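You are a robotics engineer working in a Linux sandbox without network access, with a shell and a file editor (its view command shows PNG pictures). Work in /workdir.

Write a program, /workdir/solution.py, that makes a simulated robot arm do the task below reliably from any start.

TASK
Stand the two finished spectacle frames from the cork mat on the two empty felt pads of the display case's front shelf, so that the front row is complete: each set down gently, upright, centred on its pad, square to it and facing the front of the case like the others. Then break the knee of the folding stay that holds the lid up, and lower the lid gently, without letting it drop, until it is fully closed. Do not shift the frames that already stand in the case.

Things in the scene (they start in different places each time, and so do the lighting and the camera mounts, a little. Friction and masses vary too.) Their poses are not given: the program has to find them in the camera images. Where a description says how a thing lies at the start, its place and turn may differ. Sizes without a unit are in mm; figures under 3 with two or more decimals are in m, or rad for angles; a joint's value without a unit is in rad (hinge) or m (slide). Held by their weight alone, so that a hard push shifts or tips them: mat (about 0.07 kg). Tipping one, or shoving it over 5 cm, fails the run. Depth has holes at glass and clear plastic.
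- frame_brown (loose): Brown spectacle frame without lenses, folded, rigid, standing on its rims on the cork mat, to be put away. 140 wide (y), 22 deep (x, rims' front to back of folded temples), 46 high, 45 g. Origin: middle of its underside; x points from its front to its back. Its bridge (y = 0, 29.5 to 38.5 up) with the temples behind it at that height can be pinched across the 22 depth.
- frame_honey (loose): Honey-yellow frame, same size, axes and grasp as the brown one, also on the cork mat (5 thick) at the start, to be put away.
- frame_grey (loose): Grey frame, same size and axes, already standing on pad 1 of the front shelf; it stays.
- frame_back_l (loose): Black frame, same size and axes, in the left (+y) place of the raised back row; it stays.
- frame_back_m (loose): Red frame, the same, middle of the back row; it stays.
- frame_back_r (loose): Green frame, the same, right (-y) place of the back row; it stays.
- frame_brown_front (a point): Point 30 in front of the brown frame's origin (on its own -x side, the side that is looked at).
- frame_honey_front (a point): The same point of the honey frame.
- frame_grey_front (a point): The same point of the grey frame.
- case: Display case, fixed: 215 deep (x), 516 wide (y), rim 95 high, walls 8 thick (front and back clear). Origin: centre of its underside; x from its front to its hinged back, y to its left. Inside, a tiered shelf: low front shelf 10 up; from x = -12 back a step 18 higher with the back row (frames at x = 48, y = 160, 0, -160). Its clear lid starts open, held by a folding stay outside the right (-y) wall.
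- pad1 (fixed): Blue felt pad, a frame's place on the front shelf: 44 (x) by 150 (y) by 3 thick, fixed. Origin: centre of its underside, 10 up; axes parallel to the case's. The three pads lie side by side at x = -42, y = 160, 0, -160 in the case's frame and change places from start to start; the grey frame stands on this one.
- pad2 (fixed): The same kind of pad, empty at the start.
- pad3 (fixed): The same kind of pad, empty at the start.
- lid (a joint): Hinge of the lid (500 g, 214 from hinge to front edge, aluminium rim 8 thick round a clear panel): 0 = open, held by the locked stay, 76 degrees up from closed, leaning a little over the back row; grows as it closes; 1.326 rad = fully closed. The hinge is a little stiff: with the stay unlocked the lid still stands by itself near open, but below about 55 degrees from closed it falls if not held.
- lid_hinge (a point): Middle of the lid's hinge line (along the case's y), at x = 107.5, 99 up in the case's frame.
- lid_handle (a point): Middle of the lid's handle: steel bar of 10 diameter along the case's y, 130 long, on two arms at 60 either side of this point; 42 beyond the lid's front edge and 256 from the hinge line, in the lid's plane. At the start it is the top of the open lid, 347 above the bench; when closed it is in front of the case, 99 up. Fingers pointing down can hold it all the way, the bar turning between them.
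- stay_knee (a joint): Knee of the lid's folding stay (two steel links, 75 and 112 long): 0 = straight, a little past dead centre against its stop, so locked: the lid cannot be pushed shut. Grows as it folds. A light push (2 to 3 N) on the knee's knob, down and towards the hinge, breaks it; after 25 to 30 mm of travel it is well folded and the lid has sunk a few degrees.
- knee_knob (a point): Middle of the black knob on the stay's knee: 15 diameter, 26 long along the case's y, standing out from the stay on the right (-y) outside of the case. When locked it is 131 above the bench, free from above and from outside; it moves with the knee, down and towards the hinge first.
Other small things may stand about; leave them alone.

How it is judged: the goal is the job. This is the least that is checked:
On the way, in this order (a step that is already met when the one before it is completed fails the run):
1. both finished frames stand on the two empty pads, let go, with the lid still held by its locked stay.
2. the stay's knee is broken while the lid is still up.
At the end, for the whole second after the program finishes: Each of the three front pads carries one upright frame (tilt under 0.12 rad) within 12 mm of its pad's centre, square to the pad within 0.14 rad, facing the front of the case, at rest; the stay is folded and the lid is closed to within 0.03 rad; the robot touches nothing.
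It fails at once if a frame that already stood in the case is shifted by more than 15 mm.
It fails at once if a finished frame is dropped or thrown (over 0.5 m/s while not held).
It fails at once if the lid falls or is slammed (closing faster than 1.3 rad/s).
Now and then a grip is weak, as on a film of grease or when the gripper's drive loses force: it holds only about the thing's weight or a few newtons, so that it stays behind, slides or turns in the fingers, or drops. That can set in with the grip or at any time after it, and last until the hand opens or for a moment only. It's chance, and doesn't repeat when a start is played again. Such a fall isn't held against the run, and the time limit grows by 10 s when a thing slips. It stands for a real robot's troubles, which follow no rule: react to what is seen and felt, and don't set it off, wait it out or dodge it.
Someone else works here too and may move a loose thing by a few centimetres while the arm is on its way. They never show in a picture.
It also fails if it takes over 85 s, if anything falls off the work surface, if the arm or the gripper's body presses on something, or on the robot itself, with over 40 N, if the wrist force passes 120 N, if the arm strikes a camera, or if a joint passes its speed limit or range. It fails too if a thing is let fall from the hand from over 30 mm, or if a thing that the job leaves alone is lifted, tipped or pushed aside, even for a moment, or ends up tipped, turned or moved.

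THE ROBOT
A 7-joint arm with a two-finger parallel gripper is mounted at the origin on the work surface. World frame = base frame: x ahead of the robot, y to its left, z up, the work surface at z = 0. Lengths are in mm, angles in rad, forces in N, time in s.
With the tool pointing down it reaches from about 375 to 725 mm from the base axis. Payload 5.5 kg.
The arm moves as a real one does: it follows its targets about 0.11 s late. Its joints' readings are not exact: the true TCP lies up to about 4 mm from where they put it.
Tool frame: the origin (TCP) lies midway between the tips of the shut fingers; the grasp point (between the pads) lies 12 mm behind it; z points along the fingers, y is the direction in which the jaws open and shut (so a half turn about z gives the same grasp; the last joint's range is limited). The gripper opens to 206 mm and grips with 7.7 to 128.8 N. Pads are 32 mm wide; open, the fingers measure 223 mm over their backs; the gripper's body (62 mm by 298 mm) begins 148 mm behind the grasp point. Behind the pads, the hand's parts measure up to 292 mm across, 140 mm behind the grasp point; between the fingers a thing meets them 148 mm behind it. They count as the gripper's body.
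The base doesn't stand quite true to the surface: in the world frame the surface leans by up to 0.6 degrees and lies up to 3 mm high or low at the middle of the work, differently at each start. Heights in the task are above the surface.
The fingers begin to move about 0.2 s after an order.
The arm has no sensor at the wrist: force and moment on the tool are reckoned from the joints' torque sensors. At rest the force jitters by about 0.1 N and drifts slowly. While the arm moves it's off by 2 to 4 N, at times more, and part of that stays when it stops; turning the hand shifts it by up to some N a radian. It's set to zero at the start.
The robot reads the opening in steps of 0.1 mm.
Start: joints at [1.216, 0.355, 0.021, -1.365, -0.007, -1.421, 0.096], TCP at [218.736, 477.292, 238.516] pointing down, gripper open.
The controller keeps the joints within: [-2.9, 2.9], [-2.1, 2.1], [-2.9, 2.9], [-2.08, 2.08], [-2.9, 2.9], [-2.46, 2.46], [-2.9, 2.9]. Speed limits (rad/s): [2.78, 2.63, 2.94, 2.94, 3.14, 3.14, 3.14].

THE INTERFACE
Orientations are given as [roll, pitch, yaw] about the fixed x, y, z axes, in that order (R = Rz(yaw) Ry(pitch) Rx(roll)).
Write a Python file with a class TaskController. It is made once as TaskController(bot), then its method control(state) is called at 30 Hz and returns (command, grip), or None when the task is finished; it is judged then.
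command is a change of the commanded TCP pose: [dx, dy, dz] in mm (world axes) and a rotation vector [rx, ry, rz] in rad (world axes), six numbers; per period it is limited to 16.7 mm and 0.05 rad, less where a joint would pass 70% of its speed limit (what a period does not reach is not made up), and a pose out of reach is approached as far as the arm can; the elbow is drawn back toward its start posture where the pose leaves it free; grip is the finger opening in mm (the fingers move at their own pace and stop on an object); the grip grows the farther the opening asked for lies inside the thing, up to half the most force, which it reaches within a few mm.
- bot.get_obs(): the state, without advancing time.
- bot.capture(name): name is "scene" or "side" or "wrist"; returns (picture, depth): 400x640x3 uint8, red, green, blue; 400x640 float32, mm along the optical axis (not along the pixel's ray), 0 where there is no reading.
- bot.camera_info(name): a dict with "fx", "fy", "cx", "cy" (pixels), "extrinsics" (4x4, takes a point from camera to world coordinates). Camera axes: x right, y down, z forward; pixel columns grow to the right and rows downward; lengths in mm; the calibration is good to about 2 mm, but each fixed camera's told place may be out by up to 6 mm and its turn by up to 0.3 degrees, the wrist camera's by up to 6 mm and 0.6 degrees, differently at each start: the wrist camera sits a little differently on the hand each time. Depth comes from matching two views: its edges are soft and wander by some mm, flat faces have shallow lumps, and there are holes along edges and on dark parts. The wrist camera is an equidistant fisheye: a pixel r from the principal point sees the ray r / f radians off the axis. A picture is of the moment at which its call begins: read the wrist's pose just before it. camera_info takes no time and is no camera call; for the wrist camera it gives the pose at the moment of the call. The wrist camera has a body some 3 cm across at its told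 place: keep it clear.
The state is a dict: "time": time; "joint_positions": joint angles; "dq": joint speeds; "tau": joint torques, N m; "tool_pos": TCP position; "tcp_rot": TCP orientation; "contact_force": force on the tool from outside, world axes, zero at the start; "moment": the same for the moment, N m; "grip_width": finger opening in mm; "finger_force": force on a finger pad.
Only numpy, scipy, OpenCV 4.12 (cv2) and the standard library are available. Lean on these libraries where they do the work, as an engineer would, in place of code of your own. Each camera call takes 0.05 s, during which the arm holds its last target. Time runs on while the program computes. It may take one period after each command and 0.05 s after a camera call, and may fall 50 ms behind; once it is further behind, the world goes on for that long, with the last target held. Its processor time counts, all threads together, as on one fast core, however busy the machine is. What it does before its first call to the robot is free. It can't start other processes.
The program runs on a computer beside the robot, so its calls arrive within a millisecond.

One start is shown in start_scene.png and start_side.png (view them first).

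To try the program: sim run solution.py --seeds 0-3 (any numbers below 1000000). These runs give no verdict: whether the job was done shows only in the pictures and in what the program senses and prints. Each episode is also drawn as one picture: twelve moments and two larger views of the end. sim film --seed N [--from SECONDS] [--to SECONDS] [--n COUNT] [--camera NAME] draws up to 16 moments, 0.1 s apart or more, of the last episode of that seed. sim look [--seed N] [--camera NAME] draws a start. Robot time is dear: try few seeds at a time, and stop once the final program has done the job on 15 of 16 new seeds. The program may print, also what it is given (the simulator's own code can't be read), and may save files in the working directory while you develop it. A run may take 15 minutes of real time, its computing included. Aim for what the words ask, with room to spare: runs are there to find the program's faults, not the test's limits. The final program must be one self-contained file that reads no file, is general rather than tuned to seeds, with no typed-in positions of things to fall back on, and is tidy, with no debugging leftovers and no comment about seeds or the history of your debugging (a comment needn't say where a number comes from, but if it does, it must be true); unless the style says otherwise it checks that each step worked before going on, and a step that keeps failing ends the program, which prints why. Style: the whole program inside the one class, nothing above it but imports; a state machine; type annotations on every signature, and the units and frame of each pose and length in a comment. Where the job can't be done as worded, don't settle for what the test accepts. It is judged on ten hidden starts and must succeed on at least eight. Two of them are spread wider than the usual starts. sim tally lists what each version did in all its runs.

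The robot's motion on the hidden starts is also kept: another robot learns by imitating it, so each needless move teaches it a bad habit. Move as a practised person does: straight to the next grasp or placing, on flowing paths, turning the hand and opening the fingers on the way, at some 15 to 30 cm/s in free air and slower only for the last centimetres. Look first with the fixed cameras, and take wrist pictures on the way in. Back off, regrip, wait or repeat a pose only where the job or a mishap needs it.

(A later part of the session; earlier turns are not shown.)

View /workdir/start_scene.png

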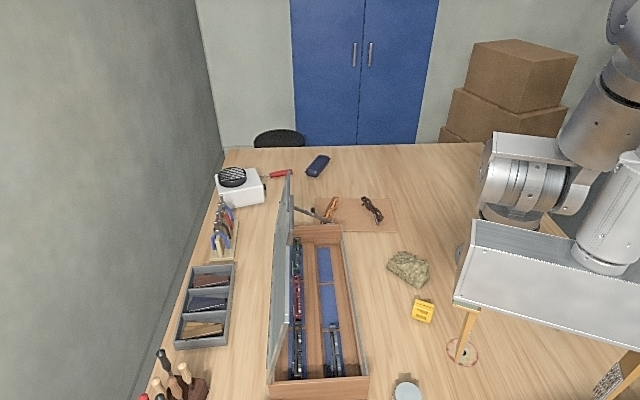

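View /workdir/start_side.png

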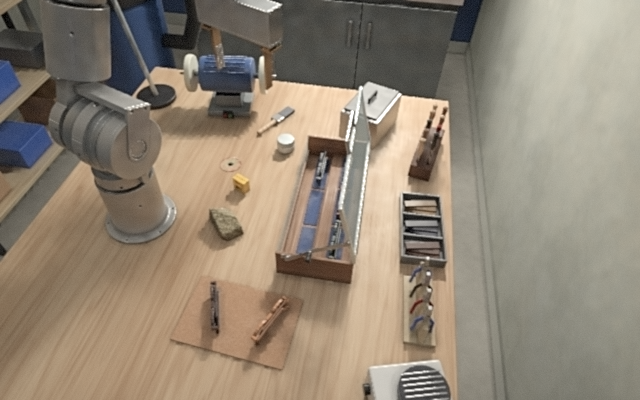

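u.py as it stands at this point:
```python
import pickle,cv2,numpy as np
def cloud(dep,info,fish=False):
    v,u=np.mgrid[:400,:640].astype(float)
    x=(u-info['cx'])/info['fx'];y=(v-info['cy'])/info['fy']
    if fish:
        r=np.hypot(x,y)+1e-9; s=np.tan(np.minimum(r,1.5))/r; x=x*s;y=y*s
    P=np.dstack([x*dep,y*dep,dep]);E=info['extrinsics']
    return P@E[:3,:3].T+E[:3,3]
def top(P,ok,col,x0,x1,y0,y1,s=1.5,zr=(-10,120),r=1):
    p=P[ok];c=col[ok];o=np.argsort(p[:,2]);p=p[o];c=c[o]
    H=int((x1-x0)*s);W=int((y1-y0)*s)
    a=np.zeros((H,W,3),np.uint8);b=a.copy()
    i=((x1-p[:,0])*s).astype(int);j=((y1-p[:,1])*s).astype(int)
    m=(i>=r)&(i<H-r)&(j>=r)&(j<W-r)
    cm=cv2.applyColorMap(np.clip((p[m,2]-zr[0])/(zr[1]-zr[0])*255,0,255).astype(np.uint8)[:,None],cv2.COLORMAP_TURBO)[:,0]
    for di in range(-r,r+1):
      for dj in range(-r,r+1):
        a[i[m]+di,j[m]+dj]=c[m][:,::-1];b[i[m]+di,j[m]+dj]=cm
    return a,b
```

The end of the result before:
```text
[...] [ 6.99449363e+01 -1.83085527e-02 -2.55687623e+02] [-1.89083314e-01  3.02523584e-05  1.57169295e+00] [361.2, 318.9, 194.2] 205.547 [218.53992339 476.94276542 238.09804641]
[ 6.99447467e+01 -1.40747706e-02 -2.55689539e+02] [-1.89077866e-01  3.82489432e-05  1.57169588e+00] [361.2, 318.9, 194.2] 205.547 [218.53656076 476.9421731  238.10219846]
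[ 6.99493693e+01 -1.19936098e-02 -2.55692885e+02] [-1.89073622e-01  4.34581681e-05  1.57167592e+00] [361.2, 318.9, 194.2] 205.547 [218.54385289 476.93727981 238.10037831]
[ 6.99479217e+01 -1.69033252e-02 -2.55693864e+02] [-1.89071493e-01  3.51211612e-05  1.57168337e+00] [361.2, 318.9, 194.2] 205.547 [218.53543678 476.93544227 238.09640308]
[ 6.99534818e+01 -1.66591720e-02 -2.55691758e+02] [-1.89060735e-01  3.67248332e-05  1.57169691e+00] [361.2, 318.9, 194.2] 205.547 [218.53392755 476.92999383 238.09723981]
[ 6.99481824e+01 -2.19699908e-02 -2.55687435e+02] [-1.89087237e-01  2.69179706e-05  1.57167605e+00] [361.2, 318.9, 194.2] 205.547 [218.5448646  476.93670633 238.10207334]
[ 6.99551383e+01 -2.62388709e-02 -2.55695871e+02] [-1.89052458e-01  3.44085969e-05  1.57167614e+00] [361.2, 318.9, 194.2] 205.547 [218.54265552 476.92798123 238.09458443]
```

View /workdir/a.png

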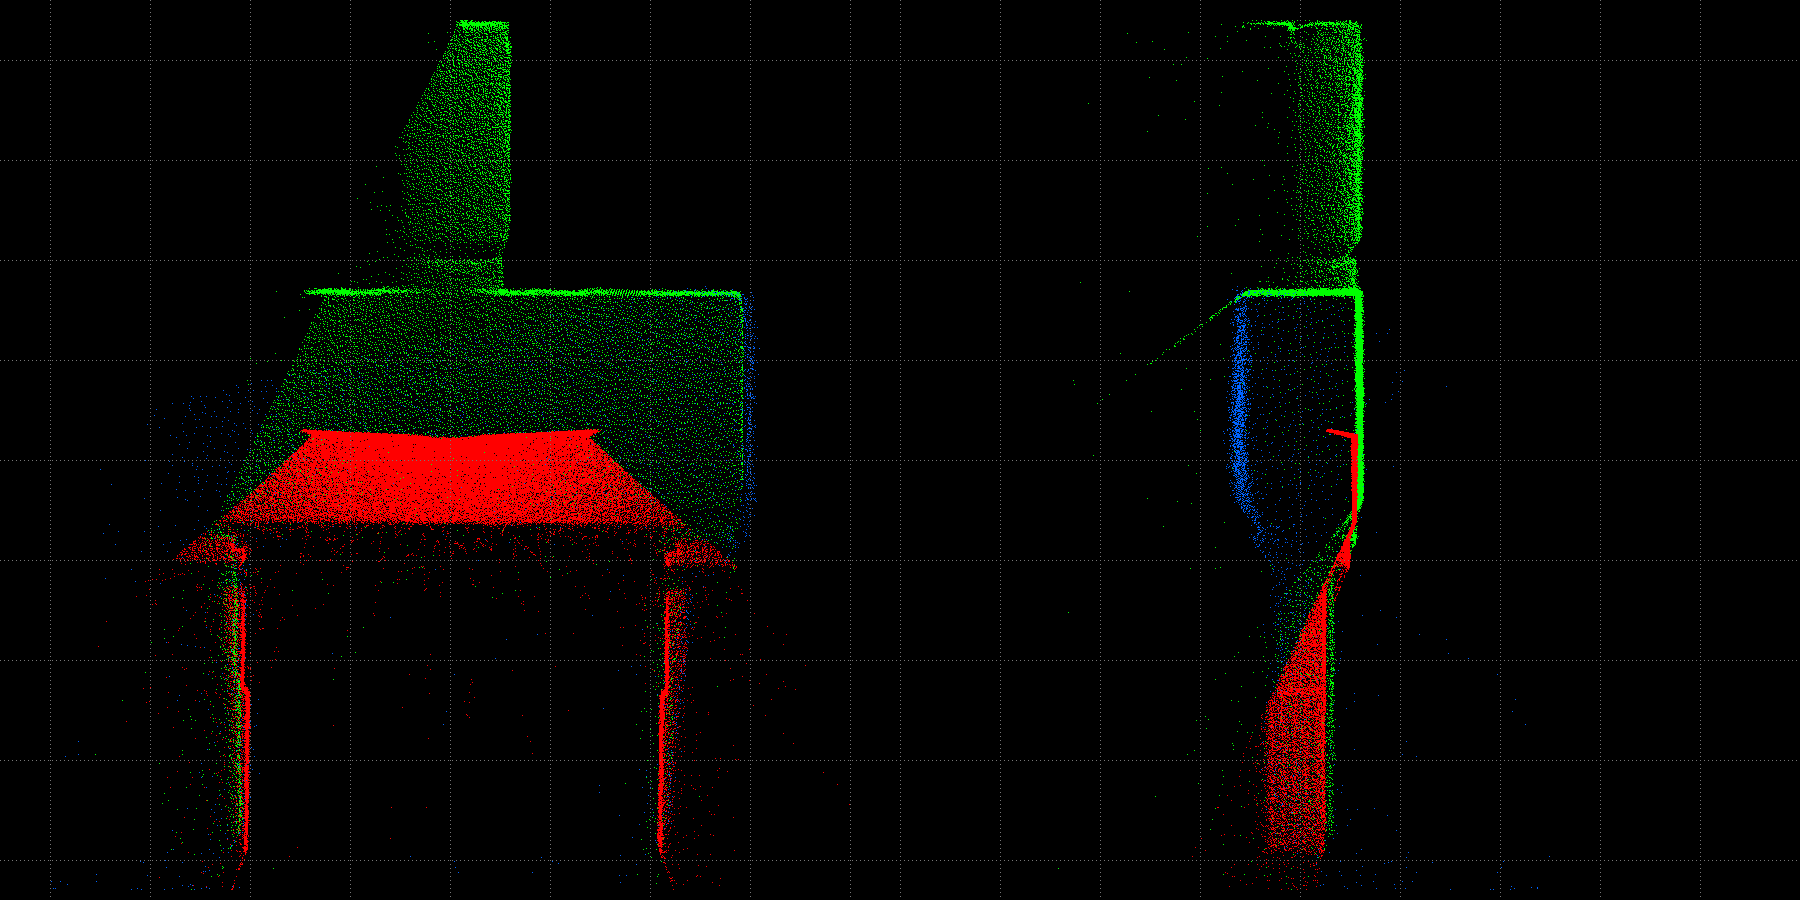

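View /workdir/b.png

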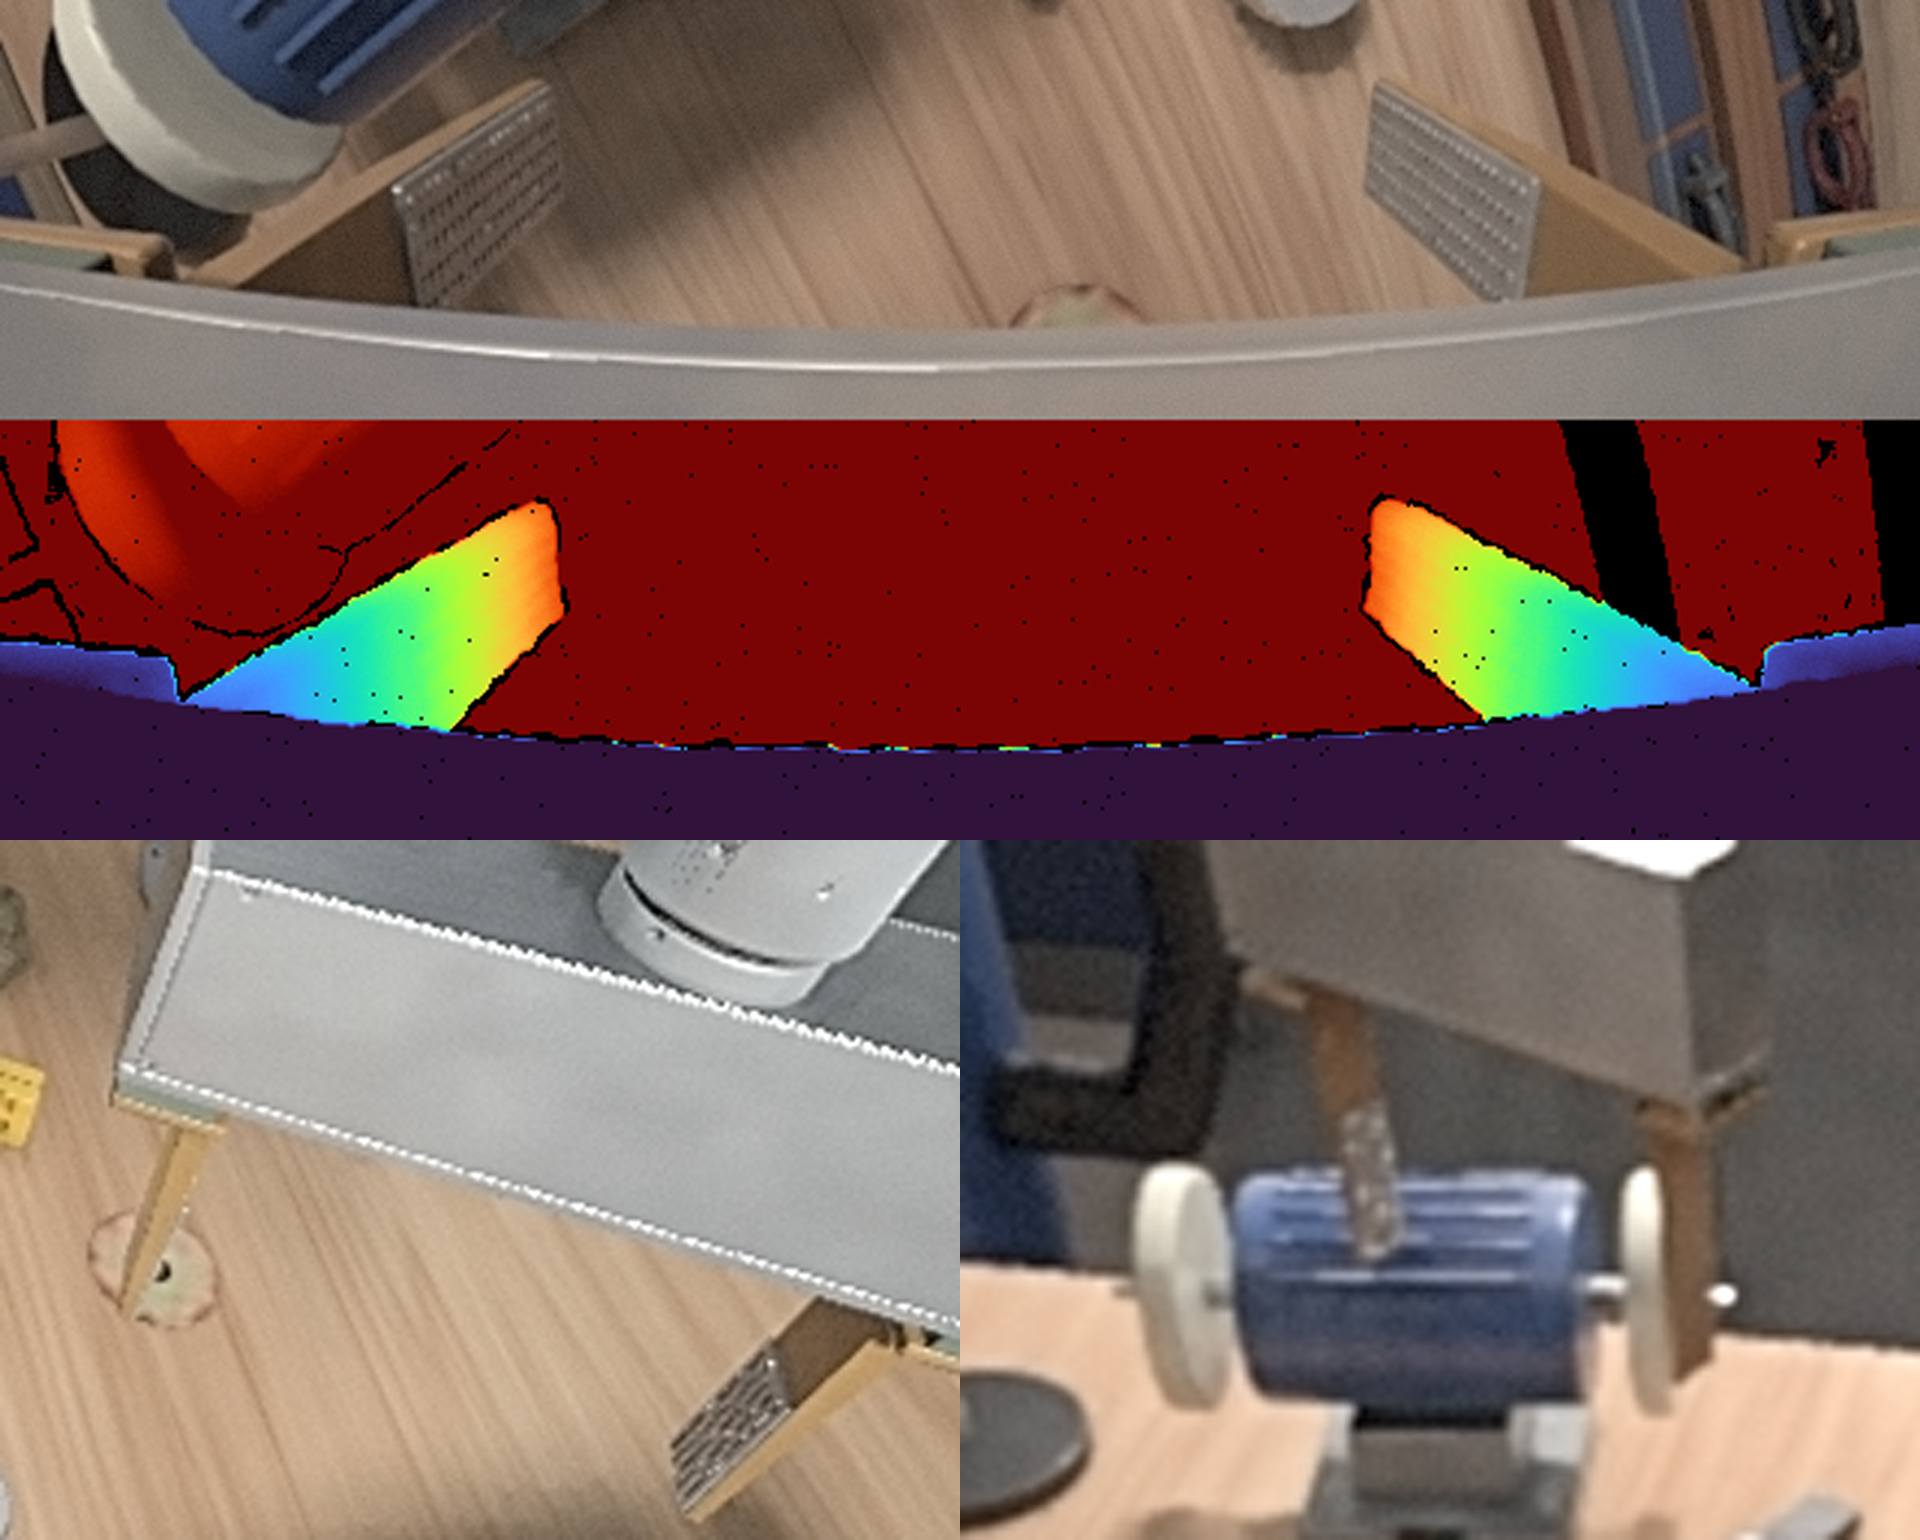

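```bash
cd /workdir; cat > per.py <<'E'
from u import *
import time
from scipy.optimize import least_squares
from scipy.spatial.transform import Rotation as R
def flat(P,ok):
    p=P[ok];s=p[(abs(p[:,2])<30)&(np.hypot(p[:,0]-500,p[:,1])<550)][::7]
    A=np.c_[s[:,:2]-[550,0],np.ones(len(s))];m=np.ones(len(s),bool)
    for t in (10,6,4,3,3):
        c=np.linalg.lstsq(A[m],s[m,2],rcond=None)[0];m=abs(A@c-s[:,2])<t
    Q=P.copy();Q[...,2]-=(P[...,0]-550)*c[0]+P[...,1]*c[1]+c[2]
    return Q,c
def loc(p,c):
    cs,sn=np.cos(c[2]),np.sin(c[2]);d=p[...,:2]-c[:2]
    return np.stack([d[...,0]*cs+d[...,1]*sn,-d[...,0]*sn+d[...,1]*cs,p[...,2]],-1)
def coarse(p):
    def grid(q):
        H=np.histogram2d(q[:,0],q[:,1],bins=(np.arange(100,1101,8),np.arange(-700,701,8)))[0]
        return cv2.GaussianBlur((H>2).astype(np.float32),(0,0),1)
    lo=grid(p[(p[:,2]>55)&(p[:,2]<90)]);hi=grid(p[(p[:,2]>280)&(p[:,2]<315)])
    best=(-1,)
    xs=np.linspace(-100,100,26)
    w=np.r_[np.c_[xs,xs*0+254],np.c_[xs,xs*0-254]];l=np.c_[np.full(40,56),np.linspace(-250,250,40)]
    for yaw in np.arange(-.6,.61,.03):
        M=np.array([[np.cos(yaw),np.sin(yaw)],[-np.sin(yaw),np.cos(yaw)]]);s=0
        for g,t in((lo,w),(hi,l)):
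            K=np.zeros((75,75),np.float32);ij=np.rint(t@M/8).astype(int)+37;K[ij[:,0],ij[:,1]]=1
            s=s+cv2.filter2D(g,-1,K,borderType=cv2.BORDER_CONSTANT)
        i,j=np.unravel_index(s.argmax(),s.shape)
        if s[i,j]>best[0]:best=(s[i,j],np.array([104+8*i,-696+8*j,yaw]))
    return best
if __name__=='__main__':
  A=np.zeros((800,1800,3),np.uint8);tops=[]
  for k in range(8):
    d=pickle.load(open(f'data/p{k}.pkl','rb'));C={}
    for n in('scene','side'):
        im,dep=d[n][0];Q,c=flat(cloud(dep,d[n+'_info']),dep>0);C[n]=Q[dep>0];print(n,np.round(c*[57,57,1],2),end=' ')
    t=time.time();b=coarse(np.vstack(list(C.values())));print(b,time.time()-t)
    L=loc(Q,b[1]);tops.append(top(L,(dep>0)&(L[...,2]<260),im,-260,200,-640,-160,s=1,zr=(-5,70))[1])
    if k in(0,1):
      for n,col in(('scene',(0,255,0)),('side',(0,0,255))):
        L=loc(C[n],b[1]);L=L[(abs(L[:,0])<140)&(L[:,1]<-235)&(L[:,1]>-310)&(L[:,2]<330)&(L[:,2]>0)]
        A[(780-L[:,2]*2).astype(int),(k*900+300+L[:,0]*2).astype(int)]=col
        A[(780-L[:,2]*2).astype(int),(k*900+750+(L[:,1]+258)*2).astype(int)]=col
  for z in range(0,350,50):A[780-2*z,::4]=120
  for k in(0,1):
    for x in range(-100,101,50):A[::4,k*900+300+2*x]=120
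    A[::4,k*900+750]=120
  cv2.imwrite('a.png',A);cv2.imwrite('b.png',np.vstack([np.hstack(tops[:4]),np.hstack(tops[4:])]))
E
python3 per.py
```

View /workdir/a.png

View /workdir/b.png

```text
scene [-0.24  0.52  5.84] side [-0.23  0.47  4.5 ] (np.float32(61.043022), array([5.92000000e+02, 1.68000000e+02, 5.55111512e-16])) 0.11494088172912598
scene [ 0.14  0.64 -5.92] side [ 0.42  0.47 -0.78] (np.float32(65.16142), array([ 5.04e+02,  2.00e+02, -3.00e-02])) 0.10542869567871094
scene [-0.49 -0.09  5.85] side [-0.48 -0.01  2.22] (np.float32(61.543617), array([5.36000000e+02, 1.20000000e+02, 5.55111512e-16])) 0.1051476001739502
scene [ 0.65  0.02 -2.92] side [ 0.6  -0.17 -7.41] (np.float32(62.336815), array([ 5.60e+02,  1.44e+02, -6.00e-02])) 0.10559296607971191
scene [-0.34  0.04 -4.6 ] side [-0.6  -0.14 -5.05] (np.float32(58.02572), array([ 6.08e+02,  1.04e+02, -3.00e-02])) 0.10804200172424316
scene [-0.16  0.35  2.29] side [0.06 0.56 3.72] (np.float32(59.98271), array([ 5.68e+02,  1.04e+02, -3.00e-02])) 0.10811233520507812
scene [-0.29  0.09  4.31] side [-0.17 -0.05  1.66] (np.float32(56.41771), array([ 5.44e+02,  1.20e+02, -3.00e-02])) 0.1073918342590332
scene [0.09 0.49 1.16] side [0.25 0.38 2.14] (np.float32(56.783104), array([ 5.44e+02,  1.04e+02, -6.00e-02])) 0.10759735107421875
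```

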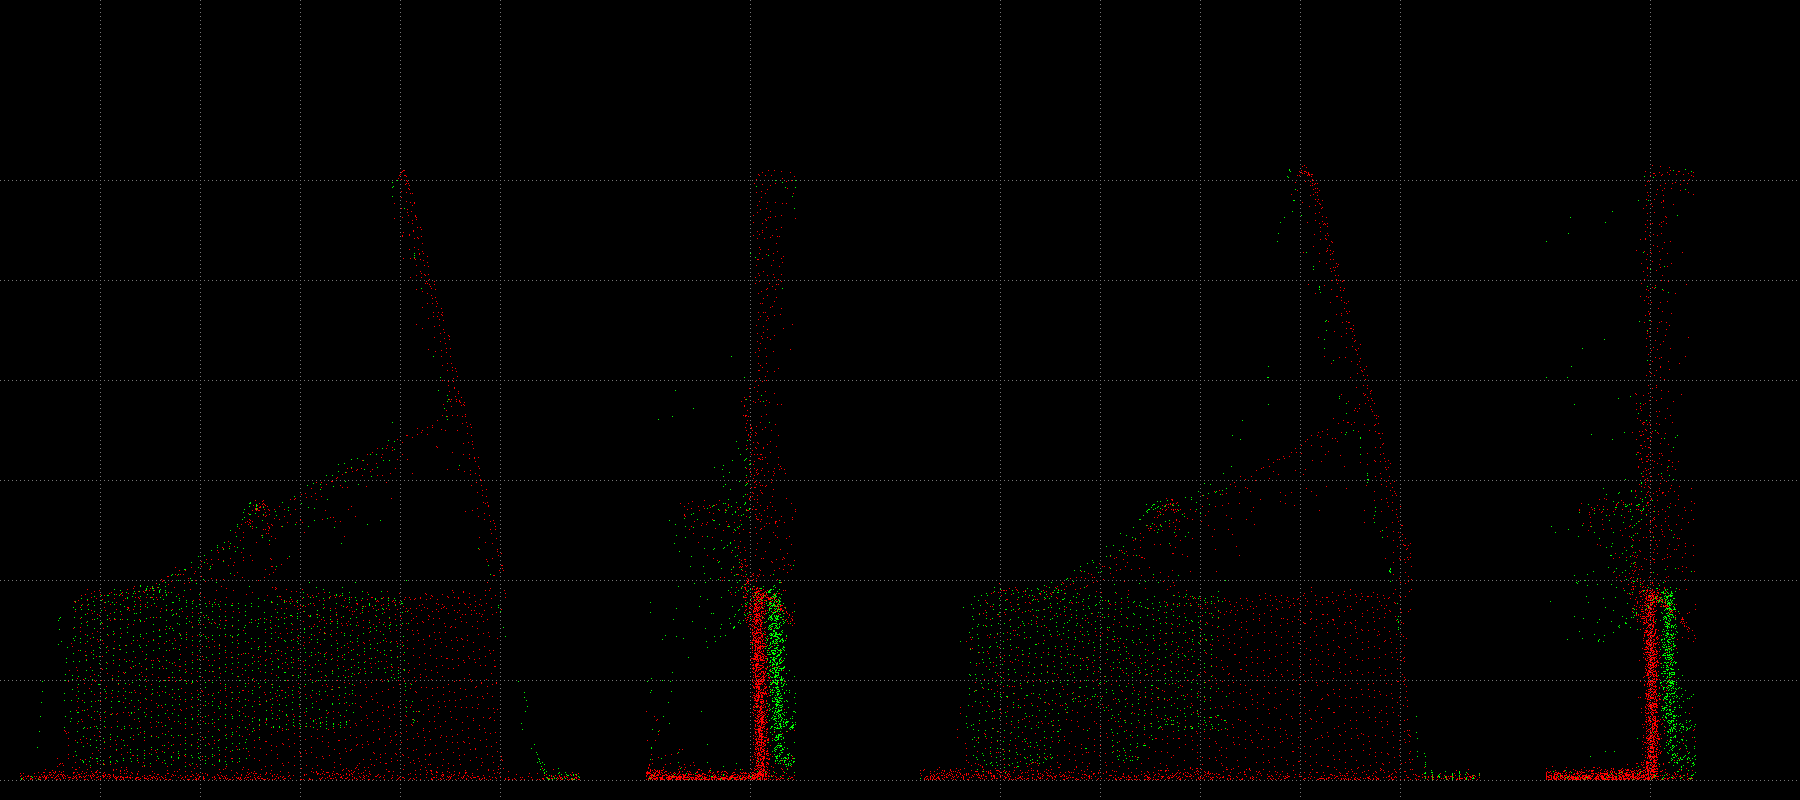

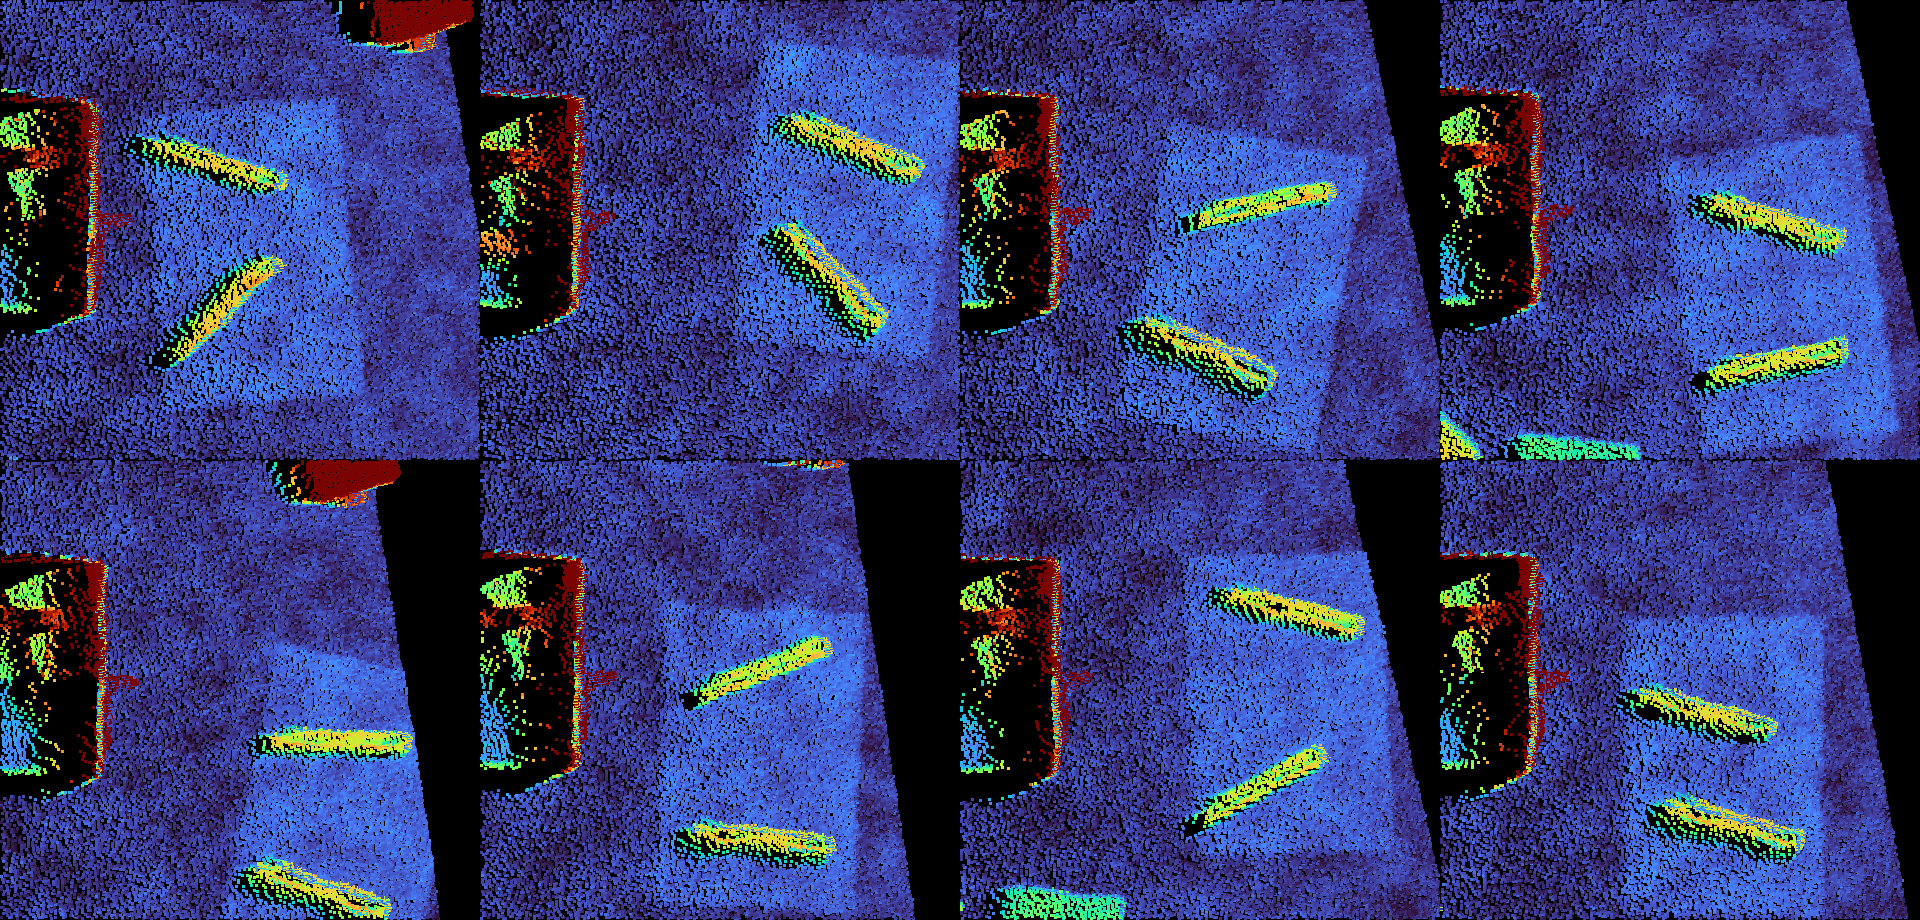

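```bash
cd /workdir; cat > ex.py <<'E'
import numpy as np, pickle
from scipy.spatial.transform import Rotation as R
class TaskController:
    def __init__(s, bot):
        s.bot=bot; st=bot.get_obs(); s.st=st
        s.p=np.r_[st['tool_pos'],0,0,st['tcp_rot'][2]]; s.goal=s.p.copy(); s.sent=s.p.copy(); s.segs=[]; s.g=206.; s.log=[]; s.pics=[]; s.gen=s.main()
    def rot(s,p): return R.from_euler('xyz',[np.pi+p[3],p[4],p[5]])
    def control(s, st):
        s.st=st; s.log.append((st,s.sent.copy(),s.g))
        try: next(s.gen)
        except StopIteration:
            pickle.dump((s.log,s.pics),open('data/ex.pkl','wb')); return None
        p=s.goal.copy()
        for g in s.segs:
            g[2]+=1; u=min(g[2]/g[1],1); p-=g[0]*(1-(3*u*u-2*u**3))
        c=np.r_[p[:3]-s.sent[:3],(s.rot(p)*s.rot(s.sent).inv()).as_rotvec()]; s.sent=p
        return c,s.g
    def go(s,t,T,early=0):
        t=np.array(t,float); s.segs.append([t-s.goal,T*30,0]); s.goal=t
        for _ in range(int((T-early)*30)): yield
    def wait(s,T):
        for _ in range(int(T*30)): yield
    def pic(s,tag):
        st=s.bot.get_obs(); i=s.bot.camera_info('wrist'); s.pics.append((tag,st,i,s.bot.capture('wrist')))
    def main(s):
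        s.pic('start')
        yield from s.go([470,170,200,0,-.17,0],2.2)
        s.pic('case'); s.g=170
        yield from s.go([440,-170,200,0,-.17,.3],1.8)
        s.pic('mat')
        # brown frame
        x,y,w=484,-218,.70
        yield from s.go([x-15,y-12,110,0,-.17,w],1.0); yield from s.wait(.3)
        s.pic('over')
        yield from s.go([x,y,70,0,-.17,w],.8); yield from s.wait(.3)
        s.pic('low')
        yield from s.go([560,-215,210,0,-.45,-.27],2); yield from s.wait(.3)
        s.pic('honey')
        yield from s.go([545,10,130,0,-.17,0],2); yield from s.wait(.3)
        s.pic('pad')
E
sim run ex.py --seeds 0; cat > v4.py <<'E'
from u import *
log,pics=pickle.load(open('data/ex.pkl','rb'))
rows=[]
for tag,st,i,(im,dep) in pics[1:]:
    P=cloud(dep,i,True)
    z=cv2.applyColorMap(np.clip((P[...,2]+5)/80*255,0,255).astype(np.uint8),cv2.COLORMAP_TURBO);z[dep==0]=0
    rows.append(np.hstack([im[...,::-1],z])[:310]);print(tag,st['tool_pos'],st['joint_positions'].round(2))
cv2.imwrite('a.png',cv2.resize(np.vstack(rows[:3]),None,fx=1.5,fy=1.5));cv2.imwrite('b.png',cv2.resize(np.vstack(rows[3:]),None,fx=1.5,fy=1.5))
E
python3 v4.py
```

View /workdir/a.png

View /workdir/b.png

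```text
seed 0: ran (12.65 s)
  peaks (forces smoothed over 0.04 s; joint_speed as a share of its limit): {'wrist_N': 2.15, 'joint_speed': 0.37}
seed 0 drawn, picture: /workdir/pics/film_9_0.png
1 run
case [466.99681713 170.01430201 199.05239628] [ 0.8   0.27 -0.34 -1.67  0.02 -1.07  0.46]
mat [ 440.54625915 -172.55221833  201.8055786 ] [-0.08  0.23 -0.36 -1.67  0.21 -1.12 -0.79]
over [ 469.53127235 -228.0410702   109.18725061] [-0.41  0.44 -0.14 -1.62  0.25 -1.04 -1.36]
low [ 484.64313315 -215.95999204   69.27681618] [-0.41  0.48 -0.08 -1.67  0.24 -0.94 -1.33]
honey [ 559.52743156 -215.43203932  210.61231768] [-0.05  0.21 -0.29 -1.79  0.13 -0.7  -0.13]
pad [545.19446601  10.4684217  130.29887963] [ 0.19  0.34 -0.09 -1.73  0.02 -0.9   0.1 ]
```

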